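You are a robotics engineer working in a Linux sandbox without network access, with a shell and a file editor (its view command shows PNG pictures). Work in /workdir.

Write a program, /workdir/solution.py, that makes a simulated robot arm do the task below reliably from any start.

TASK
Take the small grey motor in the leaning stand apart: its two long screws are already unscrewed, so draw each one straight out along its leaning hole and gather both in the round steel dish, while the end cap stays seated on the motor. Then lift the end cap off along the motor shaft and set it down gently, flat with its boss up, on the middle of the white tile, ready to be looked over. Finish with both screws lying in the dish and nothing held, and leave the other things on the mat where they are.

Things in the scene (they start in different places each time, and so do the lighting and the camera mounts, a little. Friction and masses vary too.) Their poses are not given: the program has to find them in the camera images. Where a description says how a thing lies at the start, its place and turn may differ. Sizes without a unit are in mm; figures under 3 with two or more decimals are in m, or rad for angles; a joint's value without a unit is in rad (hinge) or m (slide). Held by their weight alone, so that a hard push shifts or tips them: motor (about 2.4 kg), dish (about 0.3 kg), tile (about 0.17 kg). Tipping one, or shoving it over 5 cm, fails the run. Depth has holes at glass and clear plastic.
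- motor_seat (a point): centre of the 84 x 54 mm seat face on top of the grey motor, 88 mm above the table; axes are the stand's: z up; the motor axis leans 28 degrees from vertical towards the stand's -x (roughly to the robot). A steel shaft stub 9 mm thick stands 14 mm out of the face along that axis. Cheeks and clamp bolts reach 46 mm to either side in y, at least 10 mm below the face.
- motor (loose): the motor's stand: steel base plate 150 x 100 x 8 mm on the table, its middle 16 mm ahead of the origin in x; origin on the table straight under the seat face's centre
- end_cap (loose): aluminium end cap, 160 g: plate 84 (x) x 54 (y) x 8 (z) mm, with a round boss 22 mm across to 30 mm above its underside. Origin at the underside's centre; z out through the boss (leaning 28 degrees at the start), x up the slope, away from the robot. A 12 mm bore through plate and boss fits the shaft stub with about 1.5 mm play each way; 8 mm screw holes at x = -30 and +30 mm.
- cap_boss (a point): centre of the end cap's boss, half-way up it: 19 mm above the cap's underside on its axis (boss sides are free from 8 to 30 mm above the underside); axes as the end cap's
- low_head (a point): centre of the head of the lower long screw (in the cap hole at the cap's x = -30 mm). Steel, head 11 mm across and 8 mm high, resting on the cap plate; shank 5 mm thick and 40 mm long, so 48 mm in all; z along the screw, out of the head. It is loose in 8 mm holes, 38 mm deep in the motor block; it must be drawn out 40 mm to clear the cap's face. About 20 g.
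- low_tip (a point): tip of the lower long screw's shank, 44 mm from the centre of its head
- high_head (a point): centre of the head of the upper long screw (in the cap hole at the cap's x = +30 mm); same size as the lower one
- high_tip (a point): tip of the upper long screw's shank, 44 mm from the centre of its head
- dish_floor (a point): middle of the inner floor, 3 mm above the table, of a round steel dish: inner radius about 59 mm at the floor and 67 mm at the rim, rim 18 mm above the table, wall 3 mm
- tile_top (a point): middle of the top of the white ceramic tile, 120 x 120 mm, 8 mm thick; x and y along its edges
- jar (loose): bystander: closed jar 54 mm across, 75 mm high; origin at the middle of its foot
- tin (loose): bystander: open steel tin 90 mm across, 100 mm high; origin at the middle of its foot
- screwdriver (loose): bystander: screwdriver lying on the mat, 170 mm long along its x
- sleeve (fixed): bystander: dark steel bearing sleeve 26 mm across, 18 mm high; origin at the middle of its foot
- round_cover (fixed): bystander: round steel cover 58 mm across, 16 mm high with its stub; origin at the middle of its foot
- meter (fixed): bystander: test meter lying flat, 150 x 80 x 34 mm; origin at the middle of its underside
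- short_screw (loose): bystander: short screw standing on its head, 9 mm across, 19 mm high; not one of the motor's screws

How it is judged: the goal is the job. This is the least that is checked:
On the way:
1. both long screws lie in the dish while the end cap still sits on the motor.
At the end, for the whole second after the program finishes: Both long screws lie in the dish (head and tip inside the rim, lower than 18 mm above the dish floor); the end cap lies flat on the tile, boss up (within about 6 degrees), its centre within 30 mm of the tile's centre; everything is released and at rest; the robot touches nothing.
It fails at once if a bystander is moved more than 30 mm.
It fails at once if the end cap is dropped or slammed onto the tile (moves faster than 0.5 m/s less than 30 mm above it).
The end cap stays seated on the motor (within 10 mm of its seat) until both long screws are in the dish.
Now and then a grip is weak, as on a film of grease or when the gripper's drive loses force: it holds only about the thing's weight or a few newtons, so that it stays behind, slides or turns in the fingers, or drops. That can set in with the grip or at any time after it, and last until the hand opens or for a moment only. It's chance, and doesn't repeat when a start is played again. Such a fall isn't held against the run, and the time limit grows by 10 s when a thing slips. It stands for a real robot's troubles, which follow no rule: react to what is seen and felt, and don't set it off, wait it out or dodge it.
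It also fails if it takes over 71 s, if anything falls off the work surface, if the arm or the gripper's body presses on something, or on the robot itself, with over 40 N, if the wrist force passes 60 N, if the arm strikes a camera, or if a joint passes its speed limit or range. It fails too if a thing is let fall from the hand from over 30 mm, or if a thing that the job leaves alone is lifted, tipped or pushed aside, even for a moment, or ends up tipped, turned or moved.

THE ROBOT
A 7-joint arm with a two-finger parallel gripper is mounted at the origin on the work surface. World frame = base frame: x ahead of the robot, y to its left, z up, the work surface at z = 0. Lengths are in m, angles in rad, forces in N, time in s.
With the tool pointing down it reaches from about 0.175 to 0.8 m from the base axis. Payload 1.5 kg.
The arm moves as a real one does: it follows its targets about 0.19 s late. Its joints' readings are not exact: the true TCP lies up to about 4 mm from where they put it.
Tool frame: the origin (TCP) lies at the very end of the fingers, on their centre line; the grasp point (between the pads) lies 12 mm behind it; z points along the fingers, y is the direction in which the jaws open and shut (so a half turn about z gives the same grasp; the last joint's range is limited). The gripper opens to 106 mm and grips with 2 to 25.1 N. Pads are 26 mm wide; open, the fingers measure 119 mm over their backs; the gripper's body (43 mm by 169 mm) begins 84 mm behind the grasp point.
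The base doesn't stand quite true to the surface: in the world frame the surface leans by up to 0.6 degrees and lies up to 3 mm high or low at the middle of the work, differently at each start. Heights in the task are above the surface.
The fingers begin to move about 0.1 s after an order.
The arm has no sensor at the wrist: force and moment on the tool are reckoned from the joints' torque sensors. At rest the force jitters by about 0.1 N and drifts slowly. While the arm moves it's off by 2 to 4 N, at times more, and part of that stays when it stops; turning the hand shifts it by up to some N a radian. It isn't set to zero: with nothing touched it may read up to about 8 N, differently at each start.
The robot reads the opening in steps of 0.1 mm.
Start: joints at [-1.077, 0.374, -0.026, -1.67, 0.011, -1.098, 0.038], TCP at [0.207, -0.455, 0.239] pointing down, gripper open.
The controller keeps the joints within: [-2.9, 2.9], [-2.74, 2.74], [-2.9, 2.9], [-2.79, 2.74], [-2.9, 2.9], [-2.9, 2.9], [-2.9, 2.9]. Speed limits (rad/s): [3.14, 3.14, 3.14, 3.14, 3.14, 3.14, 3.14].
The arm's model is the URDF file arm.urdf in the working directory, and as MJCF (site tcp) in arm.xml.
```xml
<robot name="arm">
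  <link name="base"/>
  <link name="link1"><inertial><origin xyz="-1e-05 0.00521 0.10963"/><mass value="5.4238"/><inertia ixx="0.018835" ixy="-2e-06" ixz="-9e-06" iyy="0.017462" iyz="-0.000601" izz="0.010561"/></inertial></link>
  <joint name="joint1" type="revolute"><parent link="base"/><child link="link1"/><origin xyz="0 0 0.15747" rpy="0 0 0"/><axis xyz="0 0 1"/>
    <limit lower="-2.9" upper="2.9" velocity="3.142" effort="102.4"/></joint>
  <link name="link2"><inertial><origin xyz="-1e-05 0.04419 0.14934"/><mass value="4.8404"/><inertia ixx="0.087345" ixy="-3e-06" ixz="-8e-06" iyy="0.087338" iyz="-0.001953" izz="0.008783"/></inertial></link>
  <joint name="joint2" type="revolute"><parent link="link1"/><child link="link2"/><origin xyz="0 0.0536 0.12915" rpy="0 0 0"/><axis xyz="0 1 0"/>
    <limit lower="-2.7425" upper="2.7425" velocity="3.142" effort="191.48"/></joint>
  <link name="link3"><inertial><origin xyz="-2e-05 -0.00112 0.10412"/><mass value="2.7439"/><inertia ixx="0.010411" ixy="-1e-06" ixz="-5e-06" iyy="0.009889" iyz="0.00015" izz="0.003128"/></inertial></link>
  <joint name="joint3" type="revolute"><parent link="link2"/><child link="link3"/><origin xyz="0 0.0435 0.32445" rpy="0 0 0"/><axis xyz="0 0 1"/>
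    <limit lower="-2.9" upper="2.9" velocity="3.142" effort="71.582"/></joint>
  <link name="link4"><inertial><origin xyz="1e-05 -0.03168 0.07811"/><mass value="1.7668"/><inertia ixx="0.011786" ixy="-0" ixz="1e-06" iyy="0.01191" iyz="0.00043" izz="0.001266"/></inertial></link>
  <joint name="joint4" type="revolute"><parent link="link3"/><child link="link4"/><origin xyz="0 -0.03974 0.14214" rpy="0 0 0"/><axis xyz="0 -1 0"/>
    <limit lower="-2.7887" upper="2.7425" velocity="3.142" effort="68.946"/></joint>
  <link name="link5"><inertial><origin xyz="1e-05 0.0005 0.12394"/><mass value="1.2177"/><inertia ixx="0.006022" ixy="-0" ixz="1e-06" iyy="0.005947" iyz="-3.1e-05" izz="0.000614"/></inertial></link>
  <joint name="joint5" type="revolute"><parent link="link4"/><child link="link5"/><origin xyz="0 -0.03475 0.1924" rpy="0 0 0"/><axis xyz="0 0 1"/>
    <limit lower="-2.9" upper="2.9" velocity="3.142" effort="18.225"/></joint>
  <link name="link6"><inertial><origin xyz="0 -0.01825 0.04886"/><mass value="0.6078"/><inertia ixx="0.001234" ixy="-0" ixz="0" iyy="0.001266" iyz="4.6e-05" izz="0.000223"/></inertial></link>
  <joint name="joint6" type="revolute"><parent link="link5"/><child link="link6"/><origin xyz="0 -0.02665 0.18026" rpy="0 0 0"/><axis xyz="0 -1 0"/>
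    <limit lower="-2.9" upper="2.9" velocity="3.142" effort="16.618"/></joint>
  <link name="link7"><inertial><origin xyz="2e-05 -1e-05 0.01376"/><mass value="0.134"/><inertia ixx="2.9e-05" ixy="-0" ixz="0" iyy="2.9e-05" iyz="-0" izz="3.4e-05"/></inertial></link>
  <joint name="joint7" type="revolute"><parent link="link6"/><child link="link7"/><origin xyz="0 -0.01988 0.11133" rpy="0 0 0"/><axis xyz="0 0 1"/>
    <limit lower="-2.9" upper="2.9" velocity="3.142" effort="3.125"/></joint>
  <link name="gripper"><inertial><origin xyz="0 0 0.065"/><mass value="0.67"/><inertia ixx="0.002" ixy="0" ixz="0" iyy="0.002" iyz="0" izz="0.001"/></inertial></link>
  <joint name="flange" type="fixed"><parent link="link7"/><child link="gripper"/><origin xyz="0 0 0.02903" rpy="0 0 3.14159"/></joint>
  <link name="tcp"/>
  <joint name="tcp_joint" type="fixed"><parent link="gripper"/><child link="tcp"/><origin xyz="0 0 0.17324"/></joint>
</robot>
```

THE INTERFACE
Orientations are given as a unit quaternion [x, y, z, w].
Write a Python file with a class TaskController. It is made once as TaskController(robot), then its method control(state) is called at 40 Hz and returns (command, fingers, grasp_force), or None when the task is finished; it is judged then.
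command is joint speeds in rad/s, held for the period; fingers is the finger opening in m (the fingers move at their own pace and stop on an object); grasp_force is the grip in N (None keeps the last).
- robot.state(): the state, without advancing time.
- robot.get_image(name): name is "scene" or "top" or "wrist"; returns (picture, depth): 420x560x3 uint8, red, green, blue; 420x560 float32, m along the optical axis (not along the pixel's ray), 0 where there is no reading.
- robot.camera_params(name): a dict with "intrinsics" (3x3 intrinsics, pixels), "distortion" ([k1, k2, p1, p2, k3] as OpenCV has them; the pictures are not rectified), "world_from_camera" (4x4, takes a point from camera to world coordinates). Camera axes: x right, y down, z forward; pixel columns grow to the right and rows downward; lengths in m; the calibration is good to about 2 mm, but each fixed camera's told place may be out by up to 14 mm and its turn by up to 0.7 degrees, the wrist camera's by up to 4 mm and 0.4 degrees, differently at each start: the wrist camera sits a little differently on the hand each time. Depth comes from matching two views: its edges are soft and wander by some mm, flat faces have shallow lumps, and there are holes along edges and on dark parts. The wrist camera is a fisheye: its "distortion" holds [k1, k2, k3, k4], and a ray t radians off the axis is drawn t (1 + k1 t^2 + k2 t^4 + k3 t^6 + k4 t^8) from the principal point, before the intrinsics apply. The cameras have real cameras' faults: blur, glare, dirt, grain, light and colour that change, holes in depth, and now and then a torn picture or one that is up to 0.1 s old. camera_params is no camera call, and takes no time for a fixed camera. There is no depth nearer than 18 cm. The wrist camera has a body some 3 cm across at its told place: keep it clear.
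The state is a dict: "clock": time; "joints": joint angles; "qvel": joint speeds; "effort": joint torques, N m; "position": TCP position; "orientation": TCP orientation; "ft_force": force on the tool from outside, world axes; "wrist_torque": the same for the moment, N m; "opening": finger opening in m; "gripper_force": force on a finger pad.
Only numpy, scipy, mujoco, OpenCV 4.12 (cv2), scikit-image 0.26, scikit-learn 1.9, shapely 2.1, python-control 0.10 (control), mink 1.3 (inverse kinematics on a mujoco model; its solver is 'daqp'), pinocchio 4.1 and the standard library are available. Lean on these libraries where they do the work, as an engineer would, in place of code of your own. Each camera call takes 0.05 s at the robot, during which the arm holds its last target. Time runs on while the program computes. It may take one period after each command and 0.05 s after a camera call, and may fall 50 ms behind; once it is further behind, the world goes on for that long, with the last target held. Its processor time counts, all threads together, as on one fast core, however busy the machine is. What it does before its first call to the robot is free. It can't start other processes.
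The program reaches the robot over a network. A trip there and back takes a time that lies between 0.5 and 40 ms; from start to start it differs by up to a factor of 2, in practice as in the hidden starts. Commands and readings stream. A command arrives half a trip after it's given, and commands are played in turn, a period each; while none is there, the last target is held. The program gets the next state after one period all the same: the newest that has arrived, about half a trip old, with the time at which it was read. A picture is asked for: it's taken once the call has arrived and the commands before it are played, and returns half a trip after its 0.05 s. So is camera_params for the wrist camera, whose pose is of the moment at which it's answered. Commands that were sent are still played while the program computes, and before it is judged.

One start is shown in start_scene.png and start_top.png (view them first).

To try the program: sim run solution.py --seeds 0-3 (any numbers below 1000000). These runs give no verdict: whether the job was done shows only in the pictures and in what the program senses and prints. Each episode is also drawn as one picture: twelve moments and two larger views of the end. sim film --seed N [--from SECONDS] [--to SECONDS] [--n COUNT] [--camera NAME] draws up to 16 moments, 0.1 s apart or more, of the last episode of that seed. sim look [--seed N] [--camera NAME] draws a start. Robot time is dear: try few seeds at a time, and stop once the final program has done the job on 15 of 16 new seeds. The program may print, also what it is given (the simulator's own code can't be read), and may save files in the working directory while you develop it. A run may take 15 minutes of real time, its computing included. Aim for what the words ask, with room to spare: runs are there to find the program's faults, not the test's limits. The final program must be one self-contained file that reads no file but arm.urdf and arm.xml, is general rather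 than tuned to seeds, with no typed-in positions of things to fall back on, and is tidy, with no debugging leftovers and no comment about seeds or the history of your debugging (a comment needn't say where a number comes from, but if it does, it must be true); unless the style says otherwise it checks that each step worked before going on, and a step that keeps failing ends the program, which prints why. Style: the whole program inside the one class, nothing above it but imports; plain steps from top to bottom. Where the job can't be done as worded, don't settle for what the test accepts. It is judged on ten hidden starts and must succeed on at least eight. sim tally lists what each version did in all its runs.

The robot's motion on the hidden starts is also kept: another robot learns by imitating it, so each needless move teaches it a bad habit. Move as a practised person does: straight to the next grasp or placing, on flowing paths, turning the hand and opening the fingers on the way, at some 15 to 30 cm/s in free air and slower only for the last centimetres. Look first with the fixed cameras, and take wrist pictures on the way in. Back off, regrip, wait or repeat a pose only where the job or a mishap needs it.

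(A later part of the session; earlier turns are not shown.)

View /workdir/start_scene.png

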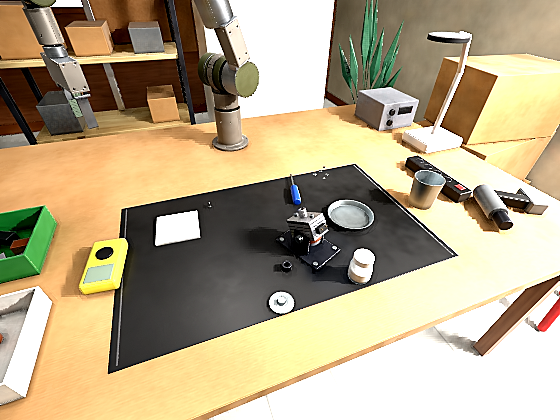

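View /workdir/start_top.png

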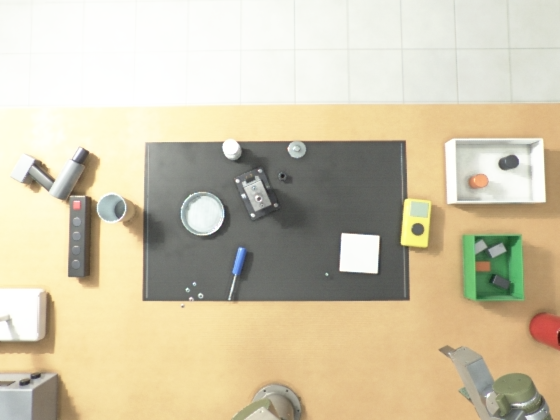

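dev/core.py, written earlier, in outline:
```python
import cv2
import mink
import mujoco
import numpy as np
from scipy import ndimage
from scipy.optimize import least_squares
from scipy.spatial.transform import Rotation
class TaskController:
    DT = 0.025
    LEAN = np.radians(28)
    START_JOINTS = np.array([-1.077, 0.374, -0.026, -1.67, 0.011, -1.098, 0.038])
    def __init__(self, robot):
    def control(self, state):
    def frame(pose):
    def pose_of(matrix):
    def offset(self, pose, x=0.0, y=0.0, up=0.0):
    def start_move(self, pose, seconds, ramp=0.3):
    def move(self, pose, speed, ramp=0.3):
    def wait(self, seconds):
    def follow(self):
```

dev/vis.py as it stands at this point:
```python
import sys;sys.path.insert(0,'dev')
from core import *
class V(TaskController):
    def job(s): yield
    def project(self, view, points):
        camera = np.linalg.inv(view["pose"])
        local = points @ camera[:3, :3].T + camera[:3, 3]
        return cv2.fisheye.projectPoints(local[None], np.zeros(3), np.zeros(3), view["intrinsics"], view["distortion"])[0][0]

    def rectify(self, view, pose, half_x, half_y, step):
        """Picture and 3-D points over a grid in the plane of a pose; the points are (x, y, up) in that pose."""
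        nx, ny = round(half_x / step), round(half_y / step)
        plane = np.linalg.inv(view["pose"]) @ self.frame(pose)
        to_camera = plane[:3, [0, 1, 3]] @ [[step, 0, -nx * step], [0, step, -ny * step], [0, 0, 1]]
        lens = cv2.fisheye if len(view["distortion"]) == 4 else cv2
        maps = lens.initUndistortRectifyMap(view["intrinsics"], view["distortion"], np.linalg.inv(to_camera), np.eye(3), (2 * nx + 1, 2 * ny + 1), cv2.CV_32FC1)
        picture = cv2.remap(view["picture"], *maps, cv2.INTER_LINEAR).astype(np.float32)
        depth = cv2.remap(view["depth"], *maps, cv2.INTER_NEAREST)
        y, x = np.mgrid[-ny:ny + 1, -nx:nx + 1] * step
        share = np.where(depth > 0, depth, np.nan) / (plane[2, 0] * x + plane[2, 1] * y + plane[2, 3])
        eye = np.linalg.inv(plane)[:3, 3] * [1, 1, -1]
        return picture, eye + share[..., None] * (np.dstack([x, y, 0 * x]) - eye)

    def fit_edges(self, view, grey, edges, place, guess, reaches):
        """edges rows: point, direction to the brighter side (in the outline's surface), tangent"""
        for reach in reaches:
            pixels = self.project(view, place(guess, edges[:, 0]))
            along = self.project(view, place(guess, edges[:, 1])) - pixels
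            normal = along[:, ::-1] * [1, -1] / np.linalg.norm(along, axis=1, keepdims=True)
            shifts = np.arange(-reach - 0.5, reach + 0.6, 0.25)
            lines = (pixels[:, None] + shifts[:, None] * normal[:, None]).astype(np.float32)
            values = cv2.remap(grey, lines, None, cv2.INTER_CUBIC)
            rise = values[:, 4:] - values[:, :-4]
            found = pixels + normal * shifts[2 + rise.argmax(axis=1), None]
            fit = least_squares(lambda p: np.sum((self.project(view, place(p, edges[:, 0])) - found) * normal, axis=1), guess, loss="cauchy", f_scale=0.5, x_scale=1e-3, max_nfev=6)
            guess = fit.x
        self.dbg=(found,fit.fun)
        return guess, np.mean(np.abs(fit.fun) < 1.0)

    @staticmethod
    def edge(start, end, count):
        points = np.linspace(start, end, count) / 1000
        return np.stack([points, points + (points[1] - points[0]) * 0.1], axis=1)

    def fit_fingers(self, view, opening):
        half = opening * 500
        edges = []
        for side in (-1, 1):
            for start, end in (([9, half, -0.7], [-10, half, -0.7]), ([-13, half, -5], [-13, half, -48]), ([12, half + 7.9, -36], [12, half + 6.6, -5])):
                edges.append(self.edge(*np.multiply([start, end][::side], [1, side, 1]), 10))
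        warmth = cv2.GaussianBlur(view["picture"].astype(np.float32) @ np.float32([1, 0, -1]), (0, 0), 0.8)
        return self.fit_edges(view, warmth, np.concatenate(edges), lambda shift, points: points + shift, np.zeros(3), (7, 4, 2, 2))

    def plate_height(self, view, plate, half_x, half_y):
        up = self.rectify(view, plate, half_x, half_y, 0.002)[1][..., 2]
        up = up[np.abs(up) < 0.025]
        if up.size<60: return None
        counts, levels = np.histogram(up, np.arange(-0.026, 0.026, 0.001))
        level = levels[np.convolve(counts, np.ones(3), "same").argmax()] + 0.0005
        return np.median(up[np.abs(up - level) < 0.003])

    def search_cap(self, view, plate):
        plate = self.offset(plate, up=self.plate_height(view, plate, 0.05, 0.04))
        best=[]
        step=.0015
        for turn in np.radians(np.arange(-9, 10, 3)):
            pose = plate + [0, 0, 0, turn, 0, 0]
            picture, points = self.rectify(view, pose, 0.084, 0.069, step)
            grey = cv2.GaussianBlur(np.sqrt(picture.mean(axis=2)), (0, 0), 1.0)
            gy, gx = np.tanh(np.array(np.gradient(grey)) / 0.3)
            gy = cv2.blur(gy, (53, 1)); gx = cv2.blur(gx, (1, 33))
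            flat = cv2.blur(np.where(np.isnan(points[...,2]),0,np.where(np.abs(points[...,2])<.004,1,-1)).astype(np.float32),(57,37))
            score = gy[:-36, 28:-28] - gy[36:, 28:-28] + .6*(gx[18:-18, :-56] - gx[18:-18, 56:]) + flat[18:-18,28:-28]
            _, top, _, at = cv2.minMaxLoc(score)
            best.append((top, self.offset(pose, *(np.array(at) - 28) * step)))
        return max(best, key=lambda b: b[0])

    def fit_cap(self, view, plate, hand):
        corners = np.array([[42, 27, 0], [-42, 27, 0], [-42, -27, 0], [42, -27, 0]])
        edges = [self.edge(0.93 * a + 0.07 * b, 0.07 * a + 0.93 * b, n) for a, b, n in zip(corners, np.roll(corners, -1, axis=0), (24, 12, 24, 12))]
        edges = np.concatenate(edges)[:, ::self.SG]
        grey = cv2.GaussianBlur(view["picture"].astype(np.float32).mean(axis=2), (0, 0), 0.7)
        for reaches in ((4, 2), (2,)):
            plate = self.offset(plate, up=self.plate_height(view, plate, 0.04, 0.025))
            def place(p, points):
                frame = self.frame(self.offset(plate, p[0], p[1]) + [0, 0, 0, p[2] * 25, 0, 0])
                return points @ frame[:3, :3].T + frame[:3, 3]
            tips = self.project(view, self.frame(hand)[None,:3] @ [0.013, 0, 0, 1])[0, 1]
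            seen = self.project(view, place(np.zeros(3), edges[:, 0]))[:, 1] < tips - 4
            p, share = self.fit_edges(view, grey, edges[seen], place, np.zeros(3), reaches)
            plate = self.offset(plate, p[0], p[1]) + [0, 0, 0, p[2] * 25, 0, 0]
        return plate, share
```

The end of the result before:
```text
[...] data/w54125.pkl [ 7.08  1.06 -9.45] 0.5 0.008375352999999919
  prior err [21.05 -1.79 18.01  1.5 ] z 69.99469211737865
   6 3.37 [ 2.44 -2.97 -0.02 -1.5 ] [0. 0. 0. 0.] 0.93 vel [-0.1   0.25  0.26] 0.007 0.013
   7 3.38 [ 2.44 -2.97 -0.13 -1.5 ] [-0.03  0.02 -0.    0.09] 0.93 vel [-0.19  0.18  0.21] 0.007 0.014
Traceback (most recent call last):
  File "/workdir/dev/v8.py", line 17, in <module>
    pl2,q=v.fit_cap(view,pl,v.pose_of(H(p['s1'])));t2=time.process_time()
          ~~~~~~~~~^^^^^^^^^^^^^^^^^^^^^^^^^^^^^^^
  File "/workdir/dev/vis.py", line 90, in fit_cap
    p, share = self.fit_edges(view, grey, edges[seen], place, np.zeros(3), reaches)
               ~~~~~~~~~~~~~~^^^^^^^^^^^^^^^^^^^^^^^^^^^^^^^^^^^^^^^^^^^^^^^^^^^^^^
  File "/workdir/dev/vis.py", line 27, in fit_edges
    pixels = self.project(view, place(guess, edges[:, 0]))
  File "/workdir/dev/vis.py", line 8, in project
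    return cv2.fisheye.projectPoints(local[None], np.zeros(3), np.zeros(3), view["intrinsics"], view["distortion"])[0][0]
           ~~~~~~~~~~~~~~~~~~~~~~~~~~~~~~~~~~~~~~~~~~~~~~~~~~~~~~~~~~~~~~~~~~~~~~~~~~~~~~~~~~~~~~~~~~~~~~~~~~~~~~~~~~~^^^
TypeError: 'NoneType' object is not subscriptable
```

```bash
cd /workdir; sed -i 's/along\[:, ::-1\] \* \[1, -1\]/along[:, ::-1] * [-1, 1]/' dev/vis.py; OMP_NUM_THREADS=1 python dev/v8.py
```

View /workdir/pics/a.png

```text
data/w51650.pkl [ 0.59 -0.8  -1.05] 1.0 0.012460624999999947
  prior err [ 7.14 -7.93  0.69  1.54] z 87.30673172212897
   6 3.64 [0.46 0.27 0.02 1.54] [0. 0. 0. 0.] 1.0 vel [-0.13  0.25  0.29] 0.009 0.015
   7 3.64 [0.46 0.27 0.01 1.54] [ 0.04  0.   -0.   -0.01] 1.0 vel [-0.09  0.14  0.2 ] 0.009 0.015
   8 2.48 [-0.97  8.88 -0.06 -1.46] [0.38 7.48 0.05 0.58] 0.94 vel [ 1.07  0.36 -0.23] 0.009 0.014
   3 3.8 [ 0.8  -3.13  3.97 -1.46] [ 1.65 -2.96  3.75  0.55] 1.0 vel [ 29.33 -57.52  73.61] 0.008 0.016
   4 3.8 [-0.77 -0.16  3.85 -1.46] [-0.19 -0.03  3.72  0.03] 0.99 vel [ 1.55 -4.99 73.62] 0.009 0.014
   5 3.75 [-0.77 -0.16  3.59 -1.46] [-0.3   0.06  3.46  0.09] 1.0 vel [-1.39 -0.11 69.4 ] 0.009 0.015
data/w53554.pkl [-0.54 -2.28 -1.23] 0.9833333333333333 0.008368092999999965
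  prior err [-4.32 17.87  3.37 -2.28] z 84.62637814114541
   6 3.34 [-0.35 -0.39 -0.05 -2.28] [0. 0. 0. 0.] 0.97 vel [-0.11 -0.09  0.24] 0.009 0.015
   7 3.36 [-0.35 -0.39  0.02 -2.28] [ 0.01  0.01  0.03 -0.06] 0.93 vel [-0.14 -0.04  0.2 ] 0.009 0.014
   8 2.62 [ 0.48 -0.31  0.77  0.72] [ 0.31 -0.42  0.31 -0.4 ] 0.87 vel [ 0.94 -0.15 -0.14] 0.008 0.014
   3 3.62 [ 3.44 -3.24  5.77  0.72] [ 4.19 -4.13  5.53  0.59] 0.79 vel [ 47.12 -50.06  90.77] 0.008 0.015
   4 3.63 [ 0.48 -0.23  4.6   0.72] [-0.39 -0.83  4.08 -0.3 ] 0.9 vel [  4.95 -12.82  78.28] 0.008 0.016
   5 3.61 [-0.36 -0.33  3.46 -2.28] [-0.17  0.01  3.55 -0.13] 0.97 vel [ 0.32  0.87 69.29] 0.008 0.016
data/w53672.pkl [1.46 0.37 2.98] 0.9833333333333333 0.009121243999999917
  prior err [0.45 1.85 0.34 2.7 ] z 87.6560688410215
   6 3.77 [ 0.21 -0.4  -0.   -0.3 ] [0. 0. 0. 0.] 0.89 vel [-0.19  0.16  0.29] 0.009 0.015
   7 3.75 [ 0.21 -0.4   0.01 -0.3 ] [-0.03 -0.02 -0.01 -0.04] 0.89 vel [-0.15  0.07  0.22] 0.008 0.015
   8 2.95 [ 0.21  1.09  0.15 -0.3 ] [ 0.05 -0.34  0.13  0.31] 1.0 vel [ 1.06  0.21 -0.25] 0.008 0.013
   3 3.82 [ 0.23 -3.49  4.06 -0.3 ] [ 1.31 -2.56  4.09  0.31] 0.9 vel [ 25.3  -47.58  77.01] 0.008 0.015
   4 3.82 [-1.29 -0.5   3.81 -0.3 ] [-0.18 -0.17  3.83  0.1 ] 0.92 vel [ 1.45 -4.9  73.86] 0.008 0.014
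   5 3.8 [ 0.28 -0.48  3.48  2.7 ] [1.12 0.   3.43 0.13] 0.93 vel [-1.62 -1.   69.08] 0.008 0.015
data/w54125.pkl [-1.97  0.9   0.26] 0.9666666666666667 0.009301403000000041
  prior err [15.44 -2.08  4.24  1.58] z 83.7643943393681
   6 3.35 [ 0.39 -0.5   0.04 -1.42] [0. 0. 0. 0.] 1.0 vel [-0.1   0.25  0.26] 0.009 0.014
   7 3.35 [ 0.39 -0.5  -0.05 -1.42] [ 0.01 -0.01 -0.01 -0.07] 1.0 vel [-0.19  0.18  0.21] 0.009 0.014
   8 2.76 [ 0.36  1.    0.22 -1.42] [ 0.42  2.03  0.14 -0.05] 0.92 vel [ 1.04  0.24 -0.22] 0.008 0.014
   3 3.78 [ 1.95 -3.51  3.91 -1.42] [ 1.39 -3.4   3.94  0.66] 0.9 vel [ 22.96 -66.17  71.42] 0.008 0.015
   4 3.76 [ 0.39 -0.59  7.59 -1.42] [ 2.87 -0.1   7.59  0.03] 0.83 vel [ 1.5  -3.54 73.67] 0.008 0.015
   5 3.6 [0.53 0.15 3.64 1.58] [-0.18  0.11  3.56  0.06] 1.0 vel [-1.26 -0.33 69.25] 0.009 0.014
data/w54135.pkl [3.64 1.29 1.65] 1.0 0.008718853999999832
  prior err [ 4.42 -4.8   4.28  7.12] z 83.7164358495077
   6 3.68 [-0.6  -1.13  0.26 -1.88] [0. 0. 0. 0.] 0.98 vel [-0.14  0.2   0.25] 0.008 0.014
   7 3.66 [-0.6  -1.13  0.27 -1.88] [ 0.02 -0.03 -0.01 -0.02] 1.0 vel [-0.11  0.12  0.2 ] 0.008 0.013
   8 2.78 [-0.6  -1.15  0.57 -1.88] [ 0.38 -0.76 -0.02  0.19] 1.0 vel [ 0.96  0.21 -0.13] 0.008 0.014
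   3 3.81 [ 0.62 -4.06  4.4   1.12] [ 1.51 -3.86  4.1   0.68] 0.97 vel [ 23.6  -71.3   78.76] 0.008 0.015
   4 3.8 [-0.61 -1.35  4.14 -1.88] [ 0.53 -0.27  3.83  0.2 ] 0.99 vel [ 0.9  -6.17 73.64] 0.008 0.015
   5 3.79 [-0.61 -1.33  3.79 -1.88] [-0.1  -0.14  3.42  0.1 ] 1.0 vel [-1.82 -3.47 69.39] 0.008 0.014
data/w54412.pkl [ 1.11  0.38 -1.81] 1.0 0.008279323000000005
  prior err [ 6.46 -9.83  5.31 -2.8 ] z 82.69289689671388
   6 3.6 [ 0.76  0.27 -0.25  0.2 ] [0. 0. 0. 0.] 1.0 vel [-0.21  0.    0.27] 0.009 0.014
   7 3.6 [ 0.76  0.27 -0.3   0.2 ] [ 0.02  0.   -0.08  0.02] 1.0 vel [-0.16 -0.06  0.19] 0.008 0.014
   8 1.97 [ 9.76  0.24 -0.33  0.2 ] [ 9.7  -0.49 -0.23 -0.06] 0.96 vel [ 0.93 -0.07 -0.19] 0.008 0.014
   3 3.8 [ 2.25 -2.63  4.11  0.2 ] [ 2.53 -2.78  4.4   0.17] 0.85 vel [ 39.73 -42.84  88.23] 0.008 0.015
   4 3.78 [0.76 0.36 3.45 0.2 ] [ 0.29  0.12  3.74 -0.09] 0.89 vel [ 0.36  3.59 72.58] 0.008 0.014
   5 3.64 [0.76 0.35 3.26 0.2 ] [ 2.93 -0.01  3.52 -0.23] 0.98 vel [-1.54  1.14 69.4 ] 0.008 0.014
data/w57334.pkl [ 0.71  1.61 -3.01] 1.0 0.008237433000000127
  prior err [ 4.06 -6.14  0.47  3.52] z 87.5328410078501
   6 3.73 [-0.41 -0.02  0.29 -2.48] [0. 0. 0. 0.] 1.0 vel [-0.29  0.    0.3 ] 0.008 0.015
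   7 3.72 [-0.41 -0.02  0.31 -2.48] [ 0.09 -0.   -0.01 -0.24] 0.98 vel [-0.19 -0.02  0.22] 0.008 0.015
   8 2.61 [-0.41 -0.03  0.55 -2.48] [ 0.2  -0.53  0.26  0.  ] 1.0 vel [ 0.91 -0.15 -0.19] 0.008 0.014
   3 3.82 [ 0.77 -4.48  5.25  0.52] [ 1.74 -3.69  5.08  0.62] 0.88 vel [ 30.51 -52.43  84.62] 0.008 0.015
   4 3.83 [-0.71 -1.43  3.95  0.52] [-0.25 -0.68  3.79 -0.05] 0.97 vel [  2.99 -11.57  74.33] 0.008 0.014
   5 3.76 [-0.7   0.08  3.68  0.52] [-0.13 -0.16  3.5  -0.26] 1.0 vel [-1.58 -1.95 69.33] 0.008 0.013
```

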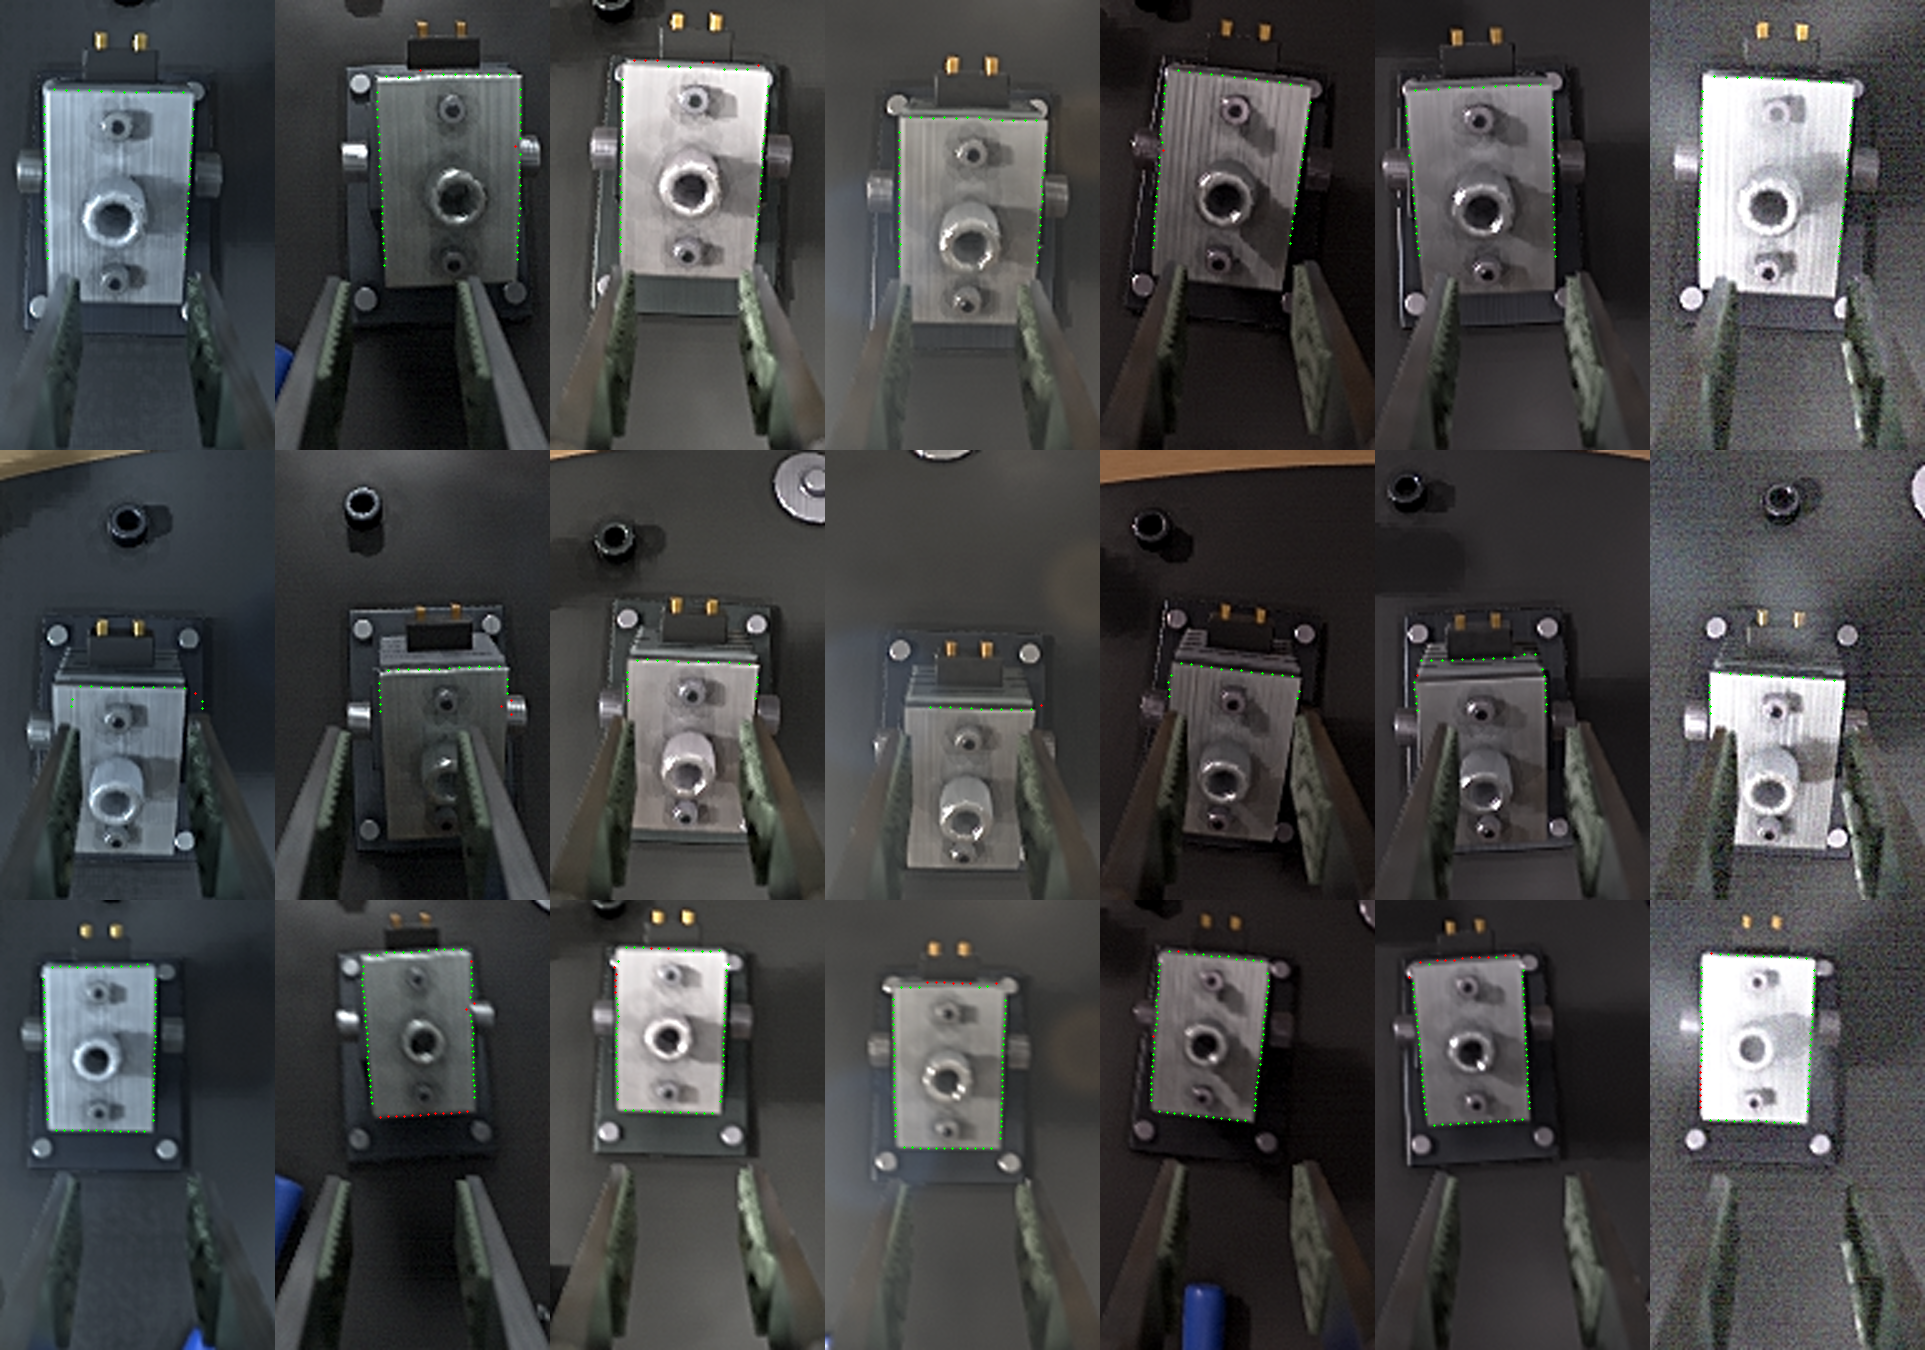

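```bash
cd /workdir; python - <<'E'
core=open('dev/core.py').read()
vis=open('dev/vis.py').read().split("    def job(s): yield\n")[1].replace("[:, ::self.SG]","")
tail='''
    def sense(self,st):
        self.history=self.history[-20:]+[st]
    def look(self,name="wrist"):
        picture,depth=self.robot.get_image(name)
        self.sense(self.robot.state())
        view=dict(self.cameras[name],picture=picture,depth=depth)
        if name=="wrist":
            t=self.history[-1]["clock"]-.05;ts=[s["clock"] for s in self.history];ps=np.array([self.pose_of(self.hand(s)) for s in self.history])
            view["hand"]=np.array([np.interp(t,ts,c) for c in ps.T]);view["pose"]=self.frame(view["hand"])@self.mount
        self.pics.append(dict(view,n=name,t=self.history[-1]["clock"]))
        return view
    def hand(self,s):
        T=np.eye(4);T[:3,:3]=Rotation.from_quat(s['orientation']).as_matrix();T[:3,3]=s['position'];return T
    def survey(self,view):
        s=.003;table=np.array([.55,0,0,0,0,0.])
        P=self.rectify(view,table,.27,.48,s)[1].reshape(-1,3);P=P[np.isfinite(P[:,2])]
        Q=P[::5];A=np.c_[Q[:,:2],np.ones(len(Q))];k=abs(Q[:,2])<.04
        for th in (.01,.005,.004):
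            c=np.linalg.lstsq(A[k],Q[k,2],rcond=None)[0];k=abs(Q[:,2]-A@c)<th
        P[:,2]-=P[:,:2]@c[:2]+c[2];P=P*[1,-1,1]+[.55,0,0]
        Q=P[(P[:,2]>.08)&(P[:,2]<.135)]
        occ=np.histogram2d(Q[:,1],Q[:,0],[np.arange(-.48,.48,s),np.arange(.3,.8,s)])[0]>0
        b=cv2.GaussianBlur(occ.astype(np.float32),(0,0),7);_,mx,_,loc=cv2.minMaxLoc(b);cen=np.array([.3,-.48])+s*(np.array(loc)+.5)
        Q=P[(np.linalg.norm(P[:,:2]-cen,axis=1)<.08)&(P[:,2]>.06)]
        best=[]
        for yaw in np.radians(np.arange(-45,46,3)):
            a=np.array([np.cos(yaw),np.sin(yaw)]);X=(Q[:,:2]-cen)@a;Y=(Q[:,:2]-cen)@[-a[1],a[0]]
            for dx in np.arange(-.03,.012,.003):
                k=(abs(X-dx+.004)<.037)&(abs(Q[:,2]-.097-(X-dx)*np.tan(np.radians(28)))<.005)
                h=np.convolve(np.histogram(Y[k],np.arange(-.045,.0451,.003))[0],np.ones(18),'valid')
                best.append((h.max(),yaw,dx,-.045+.003*(h.argmax()+9)))
        nb,yaw,dx,dy=max(best);a=np.array([np.cos(yaw),np.sin(yaw)]);o=cen+a*dx+np.array([-a[1],a[0]])*dy
        return self.offset(np.r_[o,.088,yaw,self.LEAN,0],up=.008)
    def job(self):
        self.cameras={}
        for n in ("top","wrist"):
            p=self.robot.camera_params(n);self.cameras[n]=dict(p,pose=p["world_from_camera"])
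        self.mount=np.linalg.inv(self.hand(self.robot.state()))@self.cameras["wrist"]["pose"]
        plate=self.survey(self.look("top"))
        sh,q=self.fit_fingers(dict(self.look(),pose=self.mount),.106);self.mount[:3,3]-=sh;print('fingers',sh*1e3,q)
        self.fingers=.028
        yield from self.move(self.offset(plate,-.031,0,.125),.28,.5)
        self.start_move(self.offset(plate,-.031,0,.03),1.,.4)
        fits=[]
        for w in (.45,.2,.2):
            yield from self.wait(w)
            view=self.look()
            if not fits: plate=self.search_cap(view,plate)[1]
            plate,q=self.fit_cap(view,plate,view["hand"]);fits.append(plate);print(q,plate*[1e3,1e3,1e3,57.3,1,1],(self.frame(plate)[:3,2]@(plate-view["hand"])[:3]))
            plate=np.median(fits,axis=0)
            self.start_move(self.offset(plate,-.031,0,.03),.1,.3)
        yield from self.move(self.offset(plate,-.031,0,.005),.06);yield from self.wait(.8)
        R=self.frame(plate)[:3,:3];self.pics[0]['plate']=plate
        f0=self.state["ft_force"];F=lambda:R.T@(self.state["ft_force"]-f0)
        self.look()
        while F()[2]>-8 and (R[:,2]@(self.goal-plate)[:3])<.008:
            self.start_move(self.offset(self.goal,up=-.005*self.DT),self.DT,.05);yield
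        hit=self.goal.copy()
        yield from self.move(self.offset(hit,up=.004),.03,.1);yield from self.wait(.6)
        f0=self.state["ft_force"]
        self.fingers=0;yield from self.wait(.8);print('grip',self.state["opening"],self.state["gripper_force"],F())
        self.look()
        g=self.goal.copy()
        yield from self.move(self.offset(g,up=.003),.03,.1);yield from self.wait(.3);g=self.goal.copy()
        for sg in (1,-1):
            while F()[1]*sg>-5 and abs(R[:,1]@(self.goal-g)[:3])<.005:
                self.start_move(self.offset(self.goal,y=sg*.004*self.DT),self.DT,.05);yield
            yield from self.move(g,.02,.1);yield from self.wait(.3)
        yield from self.move(self.offset(g,up=.07),.08);yield from self.wait(.6);self.look();print('out',self.state["opening"],F())
import pickle
np.set_printoptions(precision=2,suppress=True,linewidth=200)
Base=TaskController
class TaskController(Base):
    def __init__(s,r):
        super().__init__(r);s.log=[];s.pics=[];s.history=[]
    def control(s,st):
        s.sense(st)
        out=super().control(st)
        s.log.append(dict(st,cmd=s.sent.copy(),q=s.arm.q.copy(),fing=s.fingers))
        if out is None: pickle.dump((s.log,s.pics),open('/workdir/data/t%d.pkl'%round(abs(s.pics[0]['pose'][0,3])*1e5),'wb'))
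        return out
'''
open('dev/touch.py','w').write(core+"\n"+vis+tail)
E
sim run dev/touch.py --seeds 0-3; cat > dev/v9.py <<'E'
from core import *
import pickle,glob
import matplotlib;matplotlib.use('Agg');import matplotlib.pyplot as plt
fs=sorted(glob.glob('data/t*.pkl'));fig,ax=plt.subplots(len(fs),3,figsize=(18,3*len(fs)))
for f,a in zip(fs,ax):
    log,pics=pickle.load(open(f,'rb'));pl=pics[0]['plate'];R=TaskController.frame(pl)[:3,:3]
    log=[l for l in log if l['clock']>3.5];t=[l['clock'] for l in log]
    P=np.array([R.T@(l['position']-pl[:3]) for l in log])*1e3;C=np.array([R.T@(l['cmd']-pl)[:3] for l in log])*1e3;F=np.array([R.T@l['ft_force'] for l in log])
    a[0].plot(t,F);a[0].set_title(f);a[1].plot(t,P[:,1:],t,C[:,1:],'--');a[1].set_ylim(-8,6);a[2].plot(t,[l['opening']*1e3 for l in log],t,[l['gripper_force'] for l in log]);[x.grid() for x in a]
plt.tight_layout();plt.savefig('pics/a.png')
E
python dev/v9.py
```

```text
seed 0: ran (14.02 s)
  peaks (forces smoothed over 0.04 s; joint_speed as a share of its limit): {'wrist_N': 12.39, 'joint_speed': 0.36}
  printed:
    fingers [-1.35  1.48 -1.59] 0.9833333333333333
    0.5555555555555556 [619.38 -45.29  94.19 -27.37   0.49   0.  ] 0.11432058939393762
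    0.8333333333333334 [618.94 -46.    94.14 -27.49   0.49   0.  ] 0.09512925076859523
    0.8333333333333334 [619.07 -46.34  94.29 -27.45   0.49   0.  ] 0.07853190150158301
    grip 0.009396 24.996584728360176 [ 0.01 -0.02 -0.04]
    out 0.009396 [ 0.61 -0.97  0.06]
seed 1: ran (13.52 s)
  peaks (forces smoothed over 0.04 s; joint_speed as a share of its limit): {'wrist_N': 12.14, 'joint_speed': 0.18}
  printed:
    fingers [-0.48 -2.29 -1.25] 1.0
    0.7916666666666666 [595.27 -25.73  90.76  14.54   0.49   0.  ] 0.12801321156202966
    0.8888888888888888 [596.2  -25.78  90.39  14.14   0.49   0.  ] 0.10341706219523693
    0.9722222222222222 [595.95 -25.72  91.42  14.1    0.49   0.  ] 0.08046156100976447
    grip 0.009396 24.999452009797096 [-0.01  0.06  0.16]
    out 0.009396 [0.54 3.89 1.82]
seed 2: ran (13.62 s)
  peaks (forces smoothed over 0.04 s; joint_speed as a share of its limit): {'wrist_N': 12.62, 'joint_speed': 0.38}
  printed:
    fingers [-2.    0.92  0.24] 1.0
    0.875 [570.81 -49.88  90.14 -19.42   0.49   0.  ] 0.11707378622367724
    0.8611111111111112 [570.79 -49.58  90.49 -19.66   0.49   0.  ] 0.0965183008025916
    0.8333333333333334 [570.81 -49.86  89.87 -19.63   0.49   0.  ] 0.07836938373364274
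    grip 0.009396 24.99371498823166 [ 0.29 -0.26  0.53]
    out 0.009396 [-0.93  0.04  3.9 ]
seed 3: ran (14.05 s)
  peaks (forces smoothed over 0.04 s; joint_speed as a share of its limit): {'wrist_N': 13.16, 'joint_speed': 0.22}
  printed:
    fingers [ 1.07  0.38 -1.9 ] 0.9833333333333333
    0.8611111111111112 [630.88 -10.98  89.7    8.45   0.49   0.  ] 0.12563235045157375
    0.8611111111111112 [630.7  -10.75  89.69   8.56   0.49   0.  ] 0.09998009025562998
    0.8888888888888888 [630.82 -10.87  89.86   8.79   0.49   0.  ] 0.08007267119554858
    grip 0.009396 24.999253749847412 [ 0.3  -0.12 -0.19]
    out 0.009396 [-0.54  2.22  1.76]
seed 0 drawn, picture: /workdir/pics/film_28_0.png
seed 1 drawn, picture: /workdir/pics/film_28_1.png
seed 2 drawn, picture: /workdir/pics/film_28_2.png
seed 3 drawn, picture: /workdir/pics/film_28_3.png
4 run
```

View /workdir/pics/a.png

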